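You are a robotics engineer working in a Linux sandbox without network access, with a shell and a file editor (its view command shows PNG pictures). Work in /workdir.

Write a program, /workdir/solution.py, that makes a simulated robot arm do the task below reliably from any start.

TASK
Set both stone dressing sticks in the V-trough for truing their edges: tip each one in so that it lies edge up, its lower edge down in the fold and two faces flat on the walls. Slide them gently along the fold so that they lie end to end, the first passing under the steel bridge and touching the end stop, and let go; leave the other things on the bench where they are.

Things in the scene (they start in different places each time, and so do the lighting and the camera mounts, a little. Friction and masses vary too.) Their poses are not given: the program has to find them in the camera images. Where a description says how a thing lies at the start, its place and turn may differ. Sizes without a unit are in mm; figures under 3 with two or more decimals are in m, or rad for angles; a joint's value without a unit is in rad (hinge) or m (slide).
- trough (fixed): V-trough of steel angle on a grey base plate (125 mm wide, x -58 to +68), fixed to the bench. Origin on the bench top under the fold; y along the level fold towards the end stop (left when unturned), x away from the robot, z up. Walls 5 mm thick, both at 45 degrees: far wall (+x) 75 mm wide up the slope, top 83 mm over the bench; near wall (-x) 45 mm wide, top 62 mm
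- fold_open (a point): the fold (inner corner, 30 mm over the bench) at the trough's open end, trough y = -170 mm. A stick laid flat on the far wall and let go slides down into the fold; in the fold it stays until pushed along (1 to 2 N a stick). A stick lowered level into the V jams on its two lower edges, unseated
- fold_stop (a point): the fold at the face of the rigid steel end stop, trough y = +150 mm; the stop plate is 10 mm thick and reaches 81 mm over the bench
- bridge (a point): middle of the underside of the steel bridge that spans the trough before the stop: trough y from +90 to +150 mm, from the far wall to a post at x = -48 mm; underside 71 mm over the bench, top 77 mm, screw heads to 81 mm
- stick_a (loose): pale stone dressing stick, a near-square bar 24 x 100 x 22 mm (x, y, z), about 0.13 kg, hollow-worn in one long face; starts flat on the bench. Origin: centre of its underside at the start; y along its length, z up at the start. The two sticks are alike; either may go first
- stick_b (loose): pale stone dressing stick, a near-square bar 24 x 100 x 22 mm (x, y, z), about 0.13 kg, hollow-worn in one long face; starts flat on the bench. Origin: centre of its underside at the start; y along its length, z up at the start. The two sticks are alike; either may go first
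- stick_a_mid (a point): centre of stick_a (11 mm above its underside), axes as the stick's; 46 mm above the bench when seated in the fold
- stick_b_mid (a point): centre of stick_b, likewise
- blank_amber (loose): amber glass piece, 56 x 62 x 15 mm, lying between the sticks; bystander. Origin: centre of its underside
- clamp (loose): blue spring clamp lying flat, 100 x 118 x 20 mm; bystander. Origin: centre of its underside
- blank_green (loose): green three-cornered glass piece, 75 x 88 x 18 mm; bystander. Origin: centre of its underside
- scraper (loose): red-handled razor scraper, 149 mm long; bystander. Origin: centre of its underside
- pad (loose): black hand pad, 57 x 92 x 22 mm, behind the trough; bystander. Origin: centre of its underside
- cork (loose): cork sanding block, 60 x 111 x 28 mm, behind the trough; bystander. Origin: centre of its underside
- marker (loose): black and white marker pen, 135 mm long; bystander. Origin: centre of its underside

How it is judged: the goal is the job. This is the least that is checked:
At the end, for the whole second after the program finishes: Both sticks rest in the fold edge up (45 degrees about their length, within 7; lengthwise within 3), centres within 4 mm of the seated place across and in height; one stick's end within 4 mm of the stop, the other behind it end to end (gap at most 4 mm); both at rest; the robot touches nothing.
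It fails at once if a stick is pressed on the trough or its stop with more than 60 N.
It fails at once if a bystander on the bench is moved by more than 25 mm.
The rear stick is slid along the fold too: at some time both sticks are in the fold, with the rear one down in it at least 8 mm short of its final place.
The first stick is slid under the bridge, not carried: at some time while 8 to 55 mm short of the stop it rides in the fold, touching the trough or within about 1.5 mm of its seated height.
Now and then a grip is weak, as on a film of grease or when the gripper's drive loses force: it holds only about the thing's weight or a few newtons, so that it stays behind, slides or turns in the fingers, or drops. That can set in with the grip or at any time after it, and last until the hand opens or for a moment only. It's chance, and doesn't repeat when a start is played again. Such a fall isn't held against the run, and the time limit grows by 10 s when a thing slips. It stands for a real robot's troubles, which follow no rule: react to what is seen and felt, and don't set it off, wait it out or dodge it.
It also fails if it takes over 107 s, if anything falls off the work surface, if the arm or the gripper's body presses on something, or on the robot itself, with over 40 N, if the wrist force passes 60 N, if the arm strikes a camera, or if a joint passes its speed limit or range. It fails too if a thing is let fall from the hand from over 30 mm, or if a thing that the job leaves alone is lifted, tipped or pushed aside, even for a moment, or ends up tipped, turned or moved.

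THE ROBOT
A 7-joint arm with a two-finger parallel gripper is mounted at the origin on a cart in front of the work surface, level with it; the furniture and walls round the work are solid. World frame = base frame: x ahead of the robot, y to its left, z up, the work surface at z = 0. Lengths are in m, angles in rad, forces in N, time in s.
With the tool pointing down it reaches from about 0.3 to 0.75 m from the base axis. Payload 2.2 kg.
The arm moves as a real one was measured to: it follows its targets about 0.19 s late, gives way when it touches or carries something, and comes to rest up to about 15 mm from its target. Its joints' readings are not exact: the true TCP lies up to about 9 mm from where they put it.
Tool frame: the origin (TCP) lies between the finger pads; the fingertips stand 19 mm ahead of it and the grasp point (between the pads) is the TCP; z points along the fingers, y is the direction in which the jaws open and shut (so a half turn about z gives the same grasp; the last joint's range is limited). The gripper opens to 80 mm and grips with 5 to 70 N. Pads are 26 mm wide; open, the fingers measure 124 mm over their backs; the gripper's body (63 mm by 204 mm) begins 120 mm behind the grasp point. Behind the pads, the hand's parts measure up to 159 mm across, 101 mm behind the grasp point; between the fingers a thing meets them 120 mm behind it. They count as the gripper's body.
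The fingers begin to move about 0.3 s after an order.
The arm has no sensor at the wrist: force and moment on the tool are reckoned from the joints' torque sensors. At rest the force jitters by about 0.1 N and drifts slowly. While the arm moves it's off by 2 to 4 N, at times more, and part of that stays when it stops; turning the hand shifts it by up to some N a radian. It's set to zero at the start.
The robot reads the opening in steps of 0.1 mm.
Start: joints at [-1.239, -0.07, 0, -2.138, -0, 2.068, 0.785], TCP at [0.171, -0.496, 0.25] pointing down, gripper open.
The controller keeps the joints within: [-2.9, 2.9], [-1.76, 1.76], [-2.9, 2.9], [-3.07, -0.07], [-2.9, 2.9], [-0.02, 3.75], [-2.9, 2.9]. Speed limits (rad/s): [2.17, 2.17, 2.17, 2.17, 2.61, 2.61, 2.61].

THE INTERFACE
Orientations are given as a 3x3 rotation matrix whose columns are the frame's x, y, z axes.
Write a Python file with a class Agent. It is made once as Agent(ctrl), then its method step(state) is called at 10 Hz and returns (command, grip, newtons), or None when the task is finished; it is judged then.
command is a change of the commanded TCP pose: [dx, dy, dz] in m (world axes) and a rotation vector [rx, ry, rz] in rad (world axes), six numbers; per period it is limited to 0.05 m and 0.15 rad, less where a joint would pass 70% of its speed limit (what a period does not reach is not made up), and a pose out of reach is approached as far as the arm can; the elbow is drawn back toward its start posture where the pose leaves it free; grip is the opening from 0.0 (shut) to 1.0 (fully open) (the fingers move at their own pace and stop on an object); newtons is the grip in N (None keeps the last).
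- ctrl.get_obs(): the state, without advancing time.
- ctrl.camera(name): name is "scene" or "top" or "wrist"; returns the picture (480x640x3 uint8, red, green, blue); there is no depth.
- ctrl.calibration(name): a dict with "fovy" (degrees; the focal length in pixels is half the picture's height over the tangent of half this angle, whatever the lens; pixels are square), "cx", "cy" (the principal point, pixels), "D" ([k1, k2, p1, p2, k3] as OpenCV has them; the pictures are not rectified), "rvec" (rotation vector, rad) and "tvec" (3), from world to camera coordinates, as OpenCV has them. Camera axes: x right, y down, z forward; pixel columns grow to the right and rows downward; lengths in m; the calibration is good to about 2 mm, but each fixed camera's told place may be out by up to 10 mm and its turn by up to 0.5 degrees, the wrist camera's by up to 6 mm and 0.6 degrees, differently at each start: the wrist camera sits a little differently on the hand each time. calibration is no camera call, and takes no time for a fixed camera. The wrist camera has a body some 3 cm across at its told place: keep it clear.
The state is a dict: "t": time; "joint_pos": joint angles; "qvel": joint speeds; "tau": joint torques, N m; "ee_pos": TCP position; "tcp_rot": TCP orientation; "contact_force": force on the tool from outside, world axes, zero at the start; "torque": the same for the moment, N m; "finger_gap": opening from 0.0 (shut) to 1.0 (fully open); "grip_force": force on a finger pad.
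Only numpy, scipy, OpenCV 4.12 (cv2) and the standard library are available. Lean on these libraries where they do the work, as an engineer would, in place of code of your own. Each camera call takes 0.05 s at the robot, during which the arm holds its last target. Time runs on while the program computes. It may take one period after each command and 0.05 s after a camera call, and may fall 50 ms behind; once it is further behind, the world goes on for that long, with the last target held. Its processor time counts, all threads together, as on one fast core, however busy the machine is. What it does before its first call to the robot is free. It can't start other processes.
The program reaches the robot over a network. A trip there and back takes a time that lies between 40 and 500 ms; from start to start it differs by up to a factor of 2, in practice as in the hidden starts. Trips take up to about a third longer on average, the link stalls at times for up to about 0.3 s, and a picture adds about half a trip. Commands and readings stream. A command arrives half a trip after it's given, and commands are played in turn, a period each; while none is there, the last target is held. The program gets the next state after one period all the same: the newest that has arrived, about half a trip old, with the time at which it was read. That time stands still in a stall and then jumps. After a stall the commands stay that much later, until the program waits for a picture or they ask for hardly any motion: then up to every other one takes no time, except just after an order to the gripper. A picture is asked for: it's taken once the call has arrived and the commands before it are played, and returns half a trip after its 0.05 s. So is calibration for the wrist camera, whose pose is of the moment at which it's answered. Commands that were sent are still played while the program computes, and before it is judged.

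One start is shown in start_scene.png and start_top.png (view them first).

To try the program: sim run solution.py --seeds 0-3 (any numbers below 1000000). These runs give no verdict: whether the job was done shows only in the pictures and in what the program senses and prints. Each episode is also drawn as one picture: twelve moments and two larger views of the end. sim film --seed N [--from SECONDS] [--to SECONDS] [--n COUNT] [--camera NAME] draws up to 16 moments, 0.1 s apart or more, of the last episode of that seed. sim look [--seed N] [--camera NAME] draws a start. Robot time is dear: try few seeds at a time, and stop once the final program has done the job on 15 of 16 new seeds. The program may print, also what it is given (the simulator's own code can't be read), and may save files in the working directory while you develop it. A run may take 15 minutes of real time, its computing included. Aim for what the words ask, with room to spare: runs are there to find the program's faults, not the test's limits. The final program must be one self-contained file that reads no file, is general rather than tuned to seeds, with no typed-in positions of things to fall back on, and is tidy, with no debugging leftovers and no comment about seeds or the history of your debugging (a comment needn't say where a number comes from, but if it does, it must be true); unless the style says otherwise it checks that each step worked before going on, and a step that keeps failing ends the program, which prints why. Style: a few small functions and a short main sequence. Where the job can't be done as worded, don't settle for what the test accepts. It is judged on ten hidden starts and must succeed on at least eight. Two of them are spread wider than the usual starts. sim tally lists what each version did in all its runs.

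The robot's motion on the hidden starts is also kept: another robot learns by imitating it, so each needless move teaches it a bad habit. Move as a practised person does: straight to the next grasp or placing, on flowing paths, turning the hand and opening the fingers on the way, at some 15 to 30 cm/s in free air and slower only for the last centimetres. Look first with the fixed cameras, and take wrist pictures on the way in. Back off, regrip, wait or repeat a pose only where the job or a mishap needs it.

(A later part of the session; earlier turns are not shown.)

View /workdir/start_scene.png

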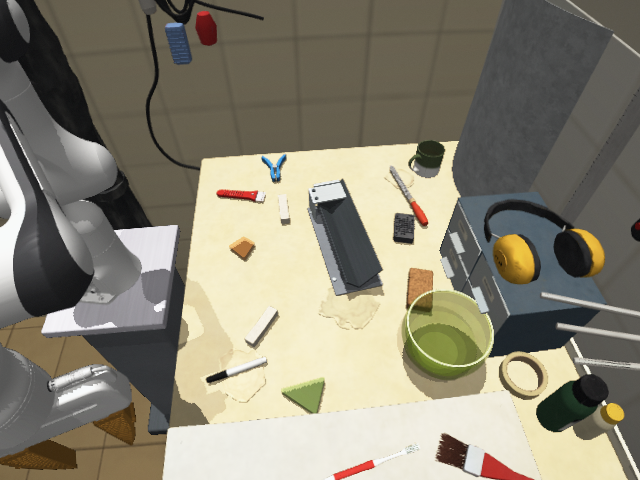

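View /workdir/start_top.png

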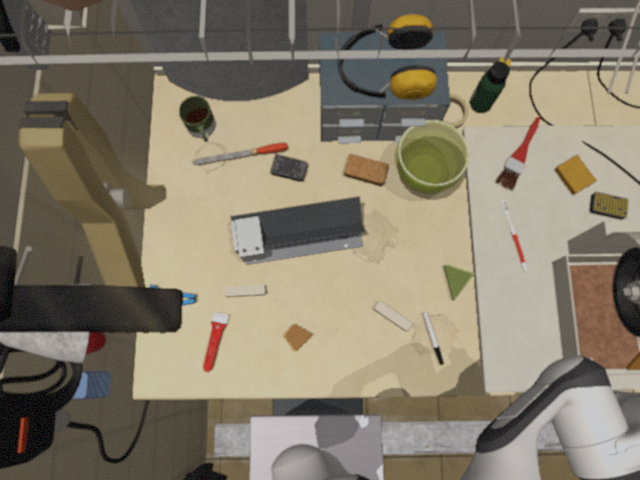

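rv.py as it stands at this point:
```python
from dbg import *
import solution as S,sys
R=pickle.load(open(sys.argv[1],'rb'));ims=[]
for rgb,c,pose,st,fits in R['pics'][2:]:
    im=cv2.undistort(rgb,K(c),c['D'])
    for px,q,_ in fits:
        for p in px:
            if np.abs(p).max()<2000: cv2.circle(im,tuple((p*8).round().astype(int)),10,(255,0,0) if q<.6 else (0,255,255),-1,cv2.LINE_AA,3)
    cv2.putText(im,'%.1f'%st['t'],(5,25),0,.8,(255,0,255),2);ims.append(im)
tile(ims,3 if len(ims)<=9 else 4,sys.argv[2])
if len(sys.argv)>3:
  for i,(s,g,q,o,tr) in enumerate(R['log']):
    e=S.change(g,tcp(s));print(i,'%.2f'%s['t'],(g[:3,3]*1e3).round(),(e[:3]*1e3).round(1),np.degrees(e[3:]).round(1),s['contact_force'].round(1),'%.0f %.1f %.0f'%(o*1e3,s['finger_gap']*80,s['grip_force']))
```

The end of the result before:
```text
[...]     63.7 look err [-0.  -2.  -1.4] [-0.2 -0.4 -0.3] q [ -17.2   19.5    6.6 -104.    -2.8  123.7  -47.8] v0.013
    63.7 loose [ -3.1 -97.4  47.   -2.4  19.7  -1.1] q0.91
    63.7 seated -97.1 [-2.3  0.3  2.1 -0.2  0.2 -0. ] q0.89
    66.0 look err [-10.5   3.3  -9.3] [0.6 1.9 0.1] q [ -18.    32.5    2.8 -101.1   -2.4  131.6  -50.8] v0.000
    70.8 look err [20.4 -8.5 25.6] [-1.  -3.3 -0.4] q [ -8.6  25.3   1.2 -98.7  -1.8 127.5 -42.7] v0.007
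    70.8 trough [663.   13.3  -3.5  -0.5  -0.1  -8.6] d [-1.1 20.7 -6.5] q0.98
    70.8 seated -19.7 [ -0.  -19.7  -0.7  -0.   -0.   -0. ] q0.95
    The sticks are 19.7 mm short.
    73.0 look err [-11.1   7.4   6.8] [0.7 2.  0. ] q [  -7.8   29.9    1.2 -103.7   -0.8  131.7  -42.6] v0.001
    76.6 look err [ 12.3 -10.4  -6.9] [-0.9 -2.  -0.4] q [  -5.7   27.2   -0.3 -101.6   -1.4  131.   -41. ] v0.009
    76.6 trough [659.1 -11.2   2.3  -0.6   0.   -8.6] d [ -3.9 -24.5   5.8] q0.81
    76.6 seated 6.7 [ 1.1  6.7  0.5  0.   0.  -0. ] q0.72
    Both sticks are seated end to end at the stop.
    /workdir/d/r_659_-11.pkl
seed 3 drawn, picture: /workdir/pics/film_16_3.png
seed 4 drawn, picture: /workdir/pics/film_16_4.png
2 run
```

```bash
cd /workdir; python3 rv.py d/r_593_84.pkl a.png 1 | sed -n 20,175p; python3 rv.py d/r_659_-11.pkl b.png
```

View /workdir/b.png

```text
19 3.23 [ 389. -224.  152.] [-71.1 -88.7  34.3] [  0.2   0.7 -41.7] [-3.3 -0.8 -1. ] 46 46.0 0
20 3.32 [ 401. -209.  145.] [-75.4 -89.4  35. ] [  0.3   1.  -42.8] [-3.8 -2.4 -1.3] 46 46.0 0
21 3.42 [ 413. -194.  138.] [-78.3 -87.4  34.2] [  0.3   1.3 -42.8] [-3.6 -2.2 -1.8] 46 46.0 0
22 3.51 [ 426. -179.  129.] [-81.  -87.8  35.6] [  0.3   1.5 -43.4] [-3.1 -1.7 -2.1] 46 46.0 0
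23 3.62 [ 438. -163.  120.] [-82.1 -87.2  38.3] [  0.2   1.6 -43.6] [-4.5 -2.3 -3.4] 46 46.0 0
24 3.67 [ 449. -150.  109.] [-87.8 -93.7  46. ] [  0.1   1.6 -46.4] [-5.3 -2.3 -3.5] 46 46.0 0
25 3.77 [ 457. -140.   98.] [-85.3 -91.2  52.5] [ -0.    1.6 -44.6] [-4.5 -4.2 -1.2] 46 46.0 0
26 3.87 [ 459. -137.   90.] [-76.2 -82.3  56.6] [ -0.1   1.2 -39.9] [-3.8 -2.6 -2.4] 46 46.0 0
27 4.02 [ 459. -136.   88.] [-54.8 -61.8  53.9] [ -0.4   0.2 -29.7] [-2.8 -1.7 -2. ] 46 46.0 0
28 4.10 [ 459. -136.   88.] [-43.4 -49.7  50.4] [ -0.6  -0.1 -23.9] [-2.9 -3.  -0.2] 46 46.0 0
29 4.22 [ 459. -136.   88.] [-29.1 -32.   42.4] [ -0.7  -0.3 -16.1] [-2.8 -3.5 -0.8] 46 46.0 0
30 4.33 [ 459. -135.   83.] [-15.6 -15.9  36.2] [-0.8 -0.5 -9.1] [-4.6 -5.4 -0.9] 46 46.0 0
31 5.05 [ 460. -133.   76.] [-1.  -3.5 10.7] [ 0.  -0.1 -0. ] [-3.5 -2.3 -2.6] 46 46.0 0
32 5.13 [ 462. -130.   66.] [-2.4 -5.8 21.1] [ 0.1 -0.1 -0. ] [-2.9 -2.5 -2.4] 46 46.0 0
33 5.28 [ 463. -129.   55.] [-3.5 -7.3 31.5] [ 0.1 -0.  -0. ] [-2.9 -2.  -2.9] 46 46.0 0
34 5.38 [ 464. -128.   46.] [-4.1 -8.3 40.2] [ 0.1 -0.  -0.1] [-2.9 -2.3 -2.8] 46 46.0 0
35 5.48 [ 464. -127.   40.] [-4.4 -8.8 46.9] [ 0.1 -0.  -0.1] [-2.7 -2.4 -2.4] 46 46.0 0
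36 5.58 [ 464. -127.   34.] [-4.2 -8.8 51.2] [ 0.1 -0.  -0.1] [-2.4 -2.2 -1.6] 46 46.0 0
37 5.66 [ 464. -127.   29.] [-3.4 -8.  53.8] [ 0.1 -0.1 -0.2] [-2.8 -2.9 -1.1] 46 46.0 0
38 5.77 [ 464. -127.   25.] [-1.8 -5.7 49.8] [ 0.  -0.1 -0.3] [-2.6 -3.7 -0.1] 46 46.0 0
39 5.88 [ 464. -127.   24.] [-0.6 -2.8 39. ] [ 0.1 -0.  -0.2] [-3.3 -2.5 -3.2] 46 46.0 0
40 5.97 [ 464. -127.   24.] [-0.2 -1.1 29.3] [ 0.2  0.1 -0.2] [-2.6 -2.4 -1.5] 0 46.0 0
41 6.08 [ 464. -127.   24.] [-0.1 -0.2 20.3] [ 0.2  0.1 -0.2] [-2.2 -1.9 -1.4] 0 46.0 0
42 6.17 [ 464. -127.   24.] [ 0.2 -0.1 13.7] [ 0.3  0.1 -0.2] [-2.7 -2.  -0.5] 0 46.0 0
43 6.28 [ 464. -127.   24.] [ 0.7 -0.3  8.8] [ 0.2 -0.  -0.2] [-2.5 -3.2 -0.6] 0 46.0 0
44 6.38 [ 464. -127.   24.] [ 1.  -0.3  5. ] [ 0.2 -0.1 -0.2] [-2.3 -2.1 -1.4] 0 46.0 0
45 6.48 [ 464. -127.   24.] [ 1.1 -0.4  3. ] [ 0.2 -0.2 -0.2] [-3.1 -2.5 -0.4] 0 46.0 0
46 6.58 [ 464. -127.   24.] [ 1.3 -0.6  2.5] [ 0.2 -0.2 -0.2] [-3.3 -1.7  0.4] 0 46.0 0
47 6.66 [ 464. -127.   24.] [ 1.6 -0.9  2.7] [ 0.2 -0.2 -0.2] [-3.2 -1.6  0.9] 0 44.4 0
48 6.78 [ 464. -127.   24.] [ 2.  -1.5  3. ] [ 0.1 -0.3 -0.3] [-3.4 -1.9  0.2] 0 33.6 0
49 6.85 [ 464. -127.   24.] [ 2.1 -1.8  3. ] [ 0.1 -0.3 -0.3] [-4.2 -2.  -0.6] 0 27.2 0
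50 6.95 [ 464. -127.   26.] [ 2.2 -2.   0.7] [ 0.1 -0.3 -0.3] [-4.5 -1.7 -0.6] 0 22.6 40
51 7.05 [ 464. -127.   35.] [ 2.1 -2.3 -8.5] [ 0.1 -0.2 -0.2] [-4.5 -2.  -0.1] 0 22.6 40
52 7.16 [ 465. -125.   54.] [  1.1  -4.3 -26.9] [-0.1  0.3 -0.3] [-4.5 -2.2  0. ] 0 22.9 19
53 7.26 [ 469. -118.   78.] [ -2.1 -10.8 -51.3] [-0.8  1.9 -0.5] [-4.1 -2.4 -0.3] 0 22.9 19
54 7.32 [ 475. -105.  102.] [ -8.6 -23.6 -75. ] [-2.2  5.2 -0.9] [-4.4 -2.3 -0.6] 0 22.9 19
55 7.44 [485. -87. 120.] [-17.7 -41.8 -93.6] [-4.2  9.7 -1.3] [-5.  -2.6 -2.6] 0 22.9 19
56 7.57 [496. -65. 133.] [ -26.9  -64.1 -105. ] [-6.2 14.5 -1.5] [-2.3 -3.8 -3.5] 0 22.9 19
57 7.62 [507. -43. 141.] [ -37.8  -86.7 -111.4] [-7.6 19.3 -1.1] [-3.1 -3.3 -4. ] 0 22.9 19
58 7.68 [519. -20. 146.] [ -49.7 -107.8 -112.6] [-7.9 23.9 -0.2] [-2.7 -2.4 -3.8] 0 22.9 19
59 7.87 [530.   2. 148.] [ -56.4 -120.   -90.8] [-6.5 26.9  1.4] [-2.5 -2.8 -5.1] 0 21.7 40
60 7.94 [543.  25. 150.] [ -60.7 -135.6  -74.7] [-4.3 28.6  3.2] [-2.2 -4.2 -4.2] 0 21.7 40
61 8.07 [556.  48. 150.] [ -60.7 -137.7  -42. ] [ 0.1 27.3  5.8] [-2.8 -3.9 -3.8] 0 21.7 40
62 8.18 [570.  71. 148.] [ -64.7 -138.3  -19.1] [ 4.7 25.9  8.5] [-3.  -3.8 -2.9] 0 21.7 40
63 8.28 [585.  91. 141.] [ -71.7 -137.5   -1.9] [ 8.6 24.9 10.5] [-4.1 -2.8 -3. ] 0 21.7 40
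64 8.38 [597. 101. 131.] [ -75.6 -124.5   13.1] [10.6 22.4 11. ] [-1.6 -4.1 -4.1] 0 21.7 40
65 8.40 [601. 102. 125.] [ -78.2 -120.1   19. ] [10.8 21.6 10.9] [-2.6 -6.  -3.2] 0 21.7 40
66 8.50 [602. 102. 124.] [-72.4 -97.6  20.1] [10.5 18.   9.5] [-3.6 -3.4 -5. ] 0 21.7 40
67 8.65 [602. 102. 124.] [-57.8 -68.9  24.6] [ 8.7 13.2  7.4] [-1.  -2.8 -3.5] 0 21.7 40
68 8.75 [602. 102. 124.] [-48.1 -52.8  28.3] [7.9 9.7 5.5] [-3.9 -3.4 -4.2] 0 21.7 40
69 8.87 [592.  99. 110.] [-28.2 -29.1  44.2] [5.9 3.6 2.9] [-4.7 -3.6 -4.1] 0 21.7 40
70 9.56 [594.  99. 110.] [-2.4 -1.7 -0.9] [-0.2  1.3 -1.2] [-2.3 -2.6 -3. ] 0 21.7 40
71 9.65 [598.  99. 106.] [-6.  -1.5  3.1] [-0.5  2.3 -2.4] [-2.4 -2.1 -3.6] 0 21.7 40
72 9.75 [600.  99. 101.] [-8.5 -1.1  7.5] [-0.7  2.7 -2.8] [-2.3 -2.4 -3.2] 0 21.7 40
73 9.88 [602.  99.  99.] [-9.9 -1.  10.4] [-0.8  2.8 -3. ] [-2.5 -2.2 -3.4] 0 21.7 40
74 9.92 [603.  99.  96.] [-10.9  -1.   12.6] [-0.9  2.9 -3.1] [-2.8 -2.1 -3.5] 0 21.7 40
75 10.02 [604.  99.  94.] [-10.9  -1.6  15.6] [-1.1  2.8 -3.1] [-3.  -1.2 -3.1] 0 21.7 40
76 10.12 [605.  99.  92.] [-7.6 -2.7 20.4] [-1.2  2.2 -2.9] [-2.9 -2.2 -3.3] 0 21.7 40
77 10.25 [606.  99.  90.] [-3.6 -3.6 22. ] [-1.   1.6 -2. ] [-3.5 -4.4 -4.4] 0 21.7 40
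78 10.34 [606.  99.  87.] [-2.9 -3.6 20.7] [-0.7  1.6 -1.3] [-4.2 -3.7 -3.4] 0 21.7 40
79 10.44 [607.  99.  86.] [-3.3 -2.3 17.8] [-0.6  1.7 -0.8] [-5.1 -2.2 -3.2] 0 21.7 40
80 10.57 [607.  99.  85.] [-3.5 -0.5 13.9] [-0.3  1.7 -0.4] [-3.3 -2.2 -4. ] 0 21.7 40
81 10.66 [607.  99.  85.] [-2.8 -0.5 11.6] [-0.2  1.7 -0.3] [-2.  -2.5 -4.3] 29 21.7 40
82 10.75 [607.  99.  85.] [-1.9 -1.1  9.7] [-0.2  1.7 -0.2] [-1.8 -3.6 -4.4] 29 21.7 40
83 10.88 [607.  99.  85.] [-0.9 -1.4  7.5] [-0.2  1.6 -0.2] [-2.6 -3.  -2.7] 29 21.7 40
84 10.96 [607.  99.  85.] [-0.4 -1.3  6.1] [-0.1  1.6 -0.2] [-3.3 -2.  -3.5] 29 21.7 40
85 11.07 [605.  99.  87.] [ 2.  -1.3  2.3] [-0.2  0.5 -0.1] [-2.7 -2.8 -3.7] 29 21.7 40
86 11.17 [600.  99.  93.] [ 7.8 -1.9 -5.2] [-0.2  0.8 -0.2] [-2.8 -2.8 -3.7] 29 21.7 40
87 11.23 [593. 100. 102.] [ 14.9  -2.6 -14.4] [-0.1  1.1 -0.2] [-3.  -3.4 -3.6] 29 21.7 40
88 11.29 [587. 101. 111.] [ 21.3  -3.1 -23.8] [-0.1  1.3 -0.2] [-3.5 -3.  -4.6] 29 21.7 40
89 11.38 [582. 101. 121.] [ 26.9  -3.4 -33.5] [-0.   1.3 -0.2] [-3.8 -2.8 -4.2] 29 26.4 1
90 11.55 [578. 101. 131.] [ 31.4  -3.5 -42.3] [-0.   1.  -0.3] [-4.3 -3.  -4. ] 29 28.9 1
91 11.65 [576. 101. 139.] [ 35.3  -3.6 -45.6] [-0.1  0.3 -0.6] [-3.7 -1.5 -3.9] 29 29.1 1
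92 11.70 [576. 102. 142.] [ 36.3  -3.9 -45.2] [-0.3 -0.1 -0.6] [-4.5 -2.9 -5.4] 29 29.1 0
93 11.80 [576. 102. 142.] [ 35.9  -5.  -37.4] [-0.5 -0.8 -0.6] [-1.9 -3.  -4.6] 29 29.1 0
94 11.98 [576. 102. 142.] [ 28.8  -4.8 -20.3] [-0.1 -1.9 -1.2] [-2.4 -3.6 -4.4] 29 29.1 0
95 12.08 [589. 101. 160.] [  9.5  -3.5 -29.2] [-0.8  0.2 -0.3] [-1.4 -3.  -3.5] 46 29.1 0
96 12.68 [589. 100. 161.] [ 0.1  1.1 -0.1] [-1.3 -1.5 -0.7] [-2.5 -2.2 -5. ] 46 29.1 0
97 12.81 [589.  99. 161.] [ 0.2  2.7 -0.8] [-3.3 -3.8 -1.8] [-3.  -2.1 -4.2] 46 29.1 0
98 12.92 [589.  96. 162.] [ 0.5  4.9 -1.6] [-5.7 -7.2 -3.2] [-2.8 -1.9 -4.6] 46 29.1 0
99 12.99 [588.  94. 163.] [ 0.8  7.4 -2.5] [ -7.7 -11.   -4.5] [-3.1 -1.8 -4.7] 46 29.1 0
100 13.11 [588.  91. 163.] [ 0.8 10.2 -4.1] [ -9.1 -14.7  -5.6] [-3.1 -2.1 -4. ] 46 29.1 0
101 13.20 [588.  89. 164.] [ 0.6 13.  -5.8] [-10.  -18.4  -6.4] [-2.4 -2.3 -3. ] 46 29.2 0
102 13.28 [587.  86. 165.] [ 0.1 15.5 -9.6] [-10.  -21.6  -6.7] [-2.7 -2.5 -3.1] 46 34.4 0
103 13.41 [587.  84. 166.] [ -0.5  16.5 -15.7] [ -8.7 -23.   -6. ] [-3.4 -2.  -3.6] 46 44.4 0
104 13.53 [587.  81. 167.] [  4.6  17.  -12.9] [ -5.8 -24.2  -4.8] [-2.9 -1.2 -4.6] 46 45.9 0
105 13.62 [586.  79. 168.] [ 9.5 15.9 -7. ] [ -2.6 -25.4  -3.1] [-2.  -1.6 -2.6] 46 46.0 0
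106 13.71 [586.  76. 168.] [10.7 15.3 -3. ] [  0.8 -26.7  -1.5] [-2.8 -2.9 -4.4] 46 46.0 0
107 13.80 [586.  74. 169.] [ 9.7 14.8  0.1] [  4.5 -27.2   0.4] [-2.8 -1.5 -2. ] 46 46.0 0
108 13.88 [585.  73. 170.] [ 7.6 14.4  1.7] [  7.2 -26.7   2. ] [-2.4 -2.5 -1.7] 46 46.0 0
109 14.01 [585.  72. 170.] [ 0.6 11.3 -1.7] [  8.6 -22.3   3.2] [-1.3 -2.6 -2.3] 46 46.0 0
110 14.12 [585.  71. 170.] [-5.2  8.2 -4. ] [  8.4 -17.8   3.6] [-3.  -2.6 -3.1] 46 46.0 0
111 14.22 [585.  71. 170.] [-8.5  7.  -3.7] [  7.5 -13.6   3.6] [-1.4 -3.  -1.4] 46 46.0 0
112 14.30 [585.  71. 170.] [-10.2   7.   -2.5] [  6.4 -10.2   3.5] [-2.3 -2.6 -2.8] 46 46.0 0
113 14.38 [585.  73. 166.] [-10.2   4.7   2.7] [ 5.  -7.3  2.4] [-1.9 -4.2 -2.4] 46 46.0 0
114 14.93 [591.  75. 168.] [-7.6 -1.6 -2.7] [ 0.1 -0.   0.9] [-4.  -2.6 -2. ] 46 46.0 0
115 15.19 [603.  77. 165.] [-19.   -5.    1.2] [ 0.2 -0.   2.2] [-4.1 -3.5 -2.3] 46 46.0 0
116 15.25 [610.  79. 151.] [-26.1  -6.4  15.7] [ 0.2 -0.   3. ] [-4.2 -3.4 -1.8] 46 46.0 0
117 15.35 [612.  79. 138.] [-27.8  -6.5  28.8] [ 0.2 -0.   3.2] [-4.1 -3.3 -2. ] 46 46.0 0
118 15.55 [612.  79. 131.] [-28.5  -6.1  35.1] [0.2 0.1 3.1] [-3.8 -3.6 -2.9] 46 46.0 0
119 15.63 [612.  79. 129.] [-27.   -5.5  37.2] [0.3 0.2 2.6] [-2.9 -2.4 -0.7] 46 46.0 0
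120 15.73 [612.  79. 129.] [-21.2  -3.8  38.4] [0.3 0.1 1.4] [-2.6 -3.5 -0.6] 46 46.0 0
121 15.85 [612.  79. 129.] [-12.3  -0.9  34.7] [ 0.5 -0.1  0.2] [-3.5 -2.4 -1.7] 46 46.0 0
122 15.95 [602.  78. 115.] [ 0.5  1.3 37.6] [ 0.7 -1.5  0.1] [-1.8 -2.7  0.6] 46 46.0 0
123 16.62 [606.  83. 109.] [-4.2 -7.5  8.2] [-0.2  0.7 -0.4] [-4.6 -2.2 -2.5] 46 46.0 0
124 16.72 [610.  88.  99.] [ -8.1 -12.7  17.9] [-0.3  1.4 -0.8] [-4.8 -2.4 -2.5] 46 46.0 0
125 16.81 [613.  91.  90.] [-10.4 -15.5  27.8] [-0.4  1.7 -0.9] [-5.3 -2.6 -2.7] 46 46.0 0
126 16.91 [614.  92.  82.] [-11.4 -16.7  35.6] [-0.4  1.9 -1. ] [-5.4 -2.2 -2.4] 46 46.0 0
127 17.01 [614.  93.  76.] [-11.7 -16.8  41.6] [-0.4  1.9 -1. ] [-4.5 -2.  -2.2] 46 46.0 0
128 17.10 [614.  93.  70.] [-10.6 -15.4  47.5] [-0.3  1.7 -0.8] [-3.5 -3.  -1.1] 46 46.0 0
129 17.21 [614.  93.  65.] [ -6.5 -11.   51.2] [-0.1  0.8 -0.5] [-3.3 -2.7 -0.8] 46 46.0 0
130 17.34 [614.  93.  64.] [-2.1 -4.3 45.3] [ 0.1  0.1 -0.1] [-4.3 -1.4 -0.2] 46 46.0 0
131 17.45 [614.  93.  64.] [-1.  -1.  34.5] [0.1 0.  0.1] [-1.6 -2.8 -1.9] 0 46.0 0
132 17.52 [614.  93.  64.] [-0.9 -0.1 27.3] [0.1 0.1 0.2] [-2.3 -2.3 -2.5] 0 46.0 0
133 17.61 [614.  93.  64.] [-0.8  0.2 18.4] [0.  0.2 0.2] [-2.7 -2.9 -1.2] 0 46.0 0
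134 17.69 [614.  93.  64.] [-0.5  0.2 12.1] [0.  0.2 0.2] [-5.1 -2.3  9.2] 0 46.0 5
135 17.79 [614.  93.  64.] [ 0.1  0.2 12.3] [0.1 0.1 0.3] [-7.2 -2.5  5.9] 0 46.0 4
136 17.89 [614.  93.  64.] [-0.1  0.1 12. ] [0.1 0.1 0.3] [-5.7 -2.   7.7] 0 46.0 5
137 18.03 [614.  93.  64.] [-0.   0.1 12.1] [0.1 0.1 0.4] [-5.9 -2.4  7. ] 0 46.0 4
138 18.13 [614.  93.  64.] [ 0.9 -0.1 12.4] [ 0.1 -0.1  0.4] [-2.5 -3.7  3.5] 0 42.6 1
139 18.23 [614.  93.  64.] [ 1.9 -0.1 11.8] [ 0.2 -0.3  0.5] [-1.7 -4.1 -0.2] 0 34.4 0
140 18.35 [614.  93.  64.] [0.1 0.7 8.9] [0.2 0.  0.5] [-9.  -3.7  8. ] 0 22.3 6
141 18.41 [614.  93.  64.] [-0.9  0.9  8.9] [0.2 0.1 0.6] [-8.8 -5.3  6.5] 0 16.7 19
142 18.50 [614.  93.  66.] [-1.5  1.   6.9] [0.2 0.1 0.6] [-6.2 -5.   3. ] 46 12.2 30
143 18.60 [614.  93.  76.] [-1.5  1.2 -2.5] [0.2 0.1 0.6] [-5.7 -4.7  3.1] 46 12.2 30
144 18.71 [614.  92.  94.] [ -1.2   2.6 -21. ] [0.2 0.1 0.6] [-5.6 -4.4  2.5] 46 12.2 30
145 18.82 [613.  87. 119.] [ -0.2   7.1 -46.2] [0.2 0.2 0.6] [-5.1 -4.2  2.1] 46 12.1 30
146 18.93 [611.  79. 144.] [  1.6  15.  -70.4] [0.2 0.2 0.6] [-5.  -4.3  1.8] 46 12.1 30
147 19.03 [609.  71. 160.] [  3.5  23.3 -86.8] [0.2 0.1 0.6] [-6.  -4.6  0.7] 46 12.0 29
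148 19.15 [608.  66. 168.] [  5.6  29.  -92.2] [ 0.3 -0.1  0.6] [-7.1 -3.4 -2.7] 46 10.0 28
149 19.18 [608.  65. 170.] [  6.7  30.6 -92.4] [ 0.3 -0.2  0.6] [-9.1 -4.2  1.8] 46 7.5 30
150 19.28 [608.  65. 170.] [ 10.6  31.4 -82.3] [ 0.4 -0.8  0.6] [-5.4 -3.  -3.8] 46 9.3 0
151 19.39 [608.  65. 170.] [ 20.8  30.3 -60. ] [ 0.4 -2.2  0.8] [-3.5 -2.4 -3.1] 46 19.3 0
152 19.52 [628.  70. 199.] [  7.7  16.6 -54.7] [-0.2  0.1 -0.4] [-3.3 -1.3 -2.3] 46 31.5 0
153 20.30 [623.  74. 192.] [ 5.5 -5.   8.1] [ 0.1 -1.   0.2] [-4.1 -3.6 -2.1] 46 46.0 0
154 20.31 [616.  80. 177.] [ 12.2 -11.1  23.4] [ 0.3 -2.2  0.5] [-4.3 -3.7 -2.1] 46 46.0 0
155 20.40 [612.  84. 156.] [ 17.1 -15.5  44.6] [ 0.5 -3.   0.7] [-4.3 -3.3 -2.2] 46 46.0 0
156 20.57 [610.  86. 138.] [ 18.6 -17.   62.2] [ 0.5 -3.3  0.8] [-3.7 -3.1 -2.2] 46 46.0 0
157 20.67 [610.  86. 129.] [ 16.8 -17.4  69.2] [ 0.5 -3.   0.8] [-2.8 -3.5  0.2] 46 46.0 0
158 20.80 [610.  86. 127.] [  4.3 -14.5  54.8] [ 0.3 -0.8  0.7] [-2.3 -2.7 -1.6] 46 46.0 0
159 20.88 [610.  86. 127.] [ -4.2 -10.5  39.9] [0.2 0.8 0.6] [-1.7 -4.2 -2.6] 46 46.0 0
160 21.00 [610.  86. 127.] [-12.1  -3.8  19.5] [0.1 2.3 0.4] [-2.3 -2.4 -0.6] 46 46.0 0
161 21.08 [594.  85.  96.] [ 0.4  1.4 34.7] [ 0.3 -0.4  0.7] [-4.2 -3.2 -0.9] 46 46.0 0
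162 21.77 [600.  89.  97.] [-8.8 -5.  -1.2] [-0.1  1.4 -0. ] [-2.6 -3.1 -1. ] 46 46.0 0
163 21.88 [608.  93.  92.] [-16.5  -9.4   3.3] [-0.2  2.6 -0.1] [-2.4 -3.  -1. ] 46 46.0 0
164 21.98 [611.  95.  85.] [-20.  -11.4  10.3] [-0.2  3.1 -0.1] [-2.5 -3.  -0.9] 46 46.0 0
165 22.07 [613.  96.  79.] [-21.4 -12.2  16.4] [-0.2  3.4 -0.1] [-2.8 -2.9 -1.3] 46 46.0 0
166 22.14 [614.  96.  74.] [-21.2 -12.5  21.8] [-0.2  3.3 -0.1] [-3.3 -3.8 -1.1] 46 46.0 0
167 22.23 [614.  96.  69.] [-17.9 -11.8  28.6] [-0.1  2.7 -0. ] [-4.1 -3.5 -2.1] 46 46.0 0
168 22.32 [614.  96.  65.] [-8.5 -7.2 37.9] [0.1 1.2 0.2] [-3.9 -2.1 -1.9] 46 46.0 0
169 22.47 [614.  96.  64.] [ 1.5  1.6 44. ] [ 0.4 -0.6  0.5] [-3.9 -3.2 -1.6] 46 46.0 0
170 22.54 [614.  96.  64.] [ 4.1  4.6 42.4] [ 0.5 -1.2  0.5] [-3.8 -3.1 -0.2] 0 46.0 0
171 22.66 [614.  96.  64.] [ 6.1  5.7 35.2] [ 0.5 -1.4  0.5] [-3.4 -3.1 -1. ] 0 46.0 0
172 22.77 [614.  96.  64.] [ 6.7  5.1 26.5] [ 0.4 -1.4  0.3] [-2.1 -1.8 -1.2] 0 46.0 0
173 22.85 [614.  96.  64.] [ 6.7  4.  20.1] [ 0.4 -1.2  0.2] [-2.1 -2.5 -2.3] 0 46.0 0
174 22.88 [614.  96.  64.] [ 6.7  3.7 18.5] [ 0.4 -1.2  0.2] [-3.4 -2.5  3.8] 0 46.0 3
```

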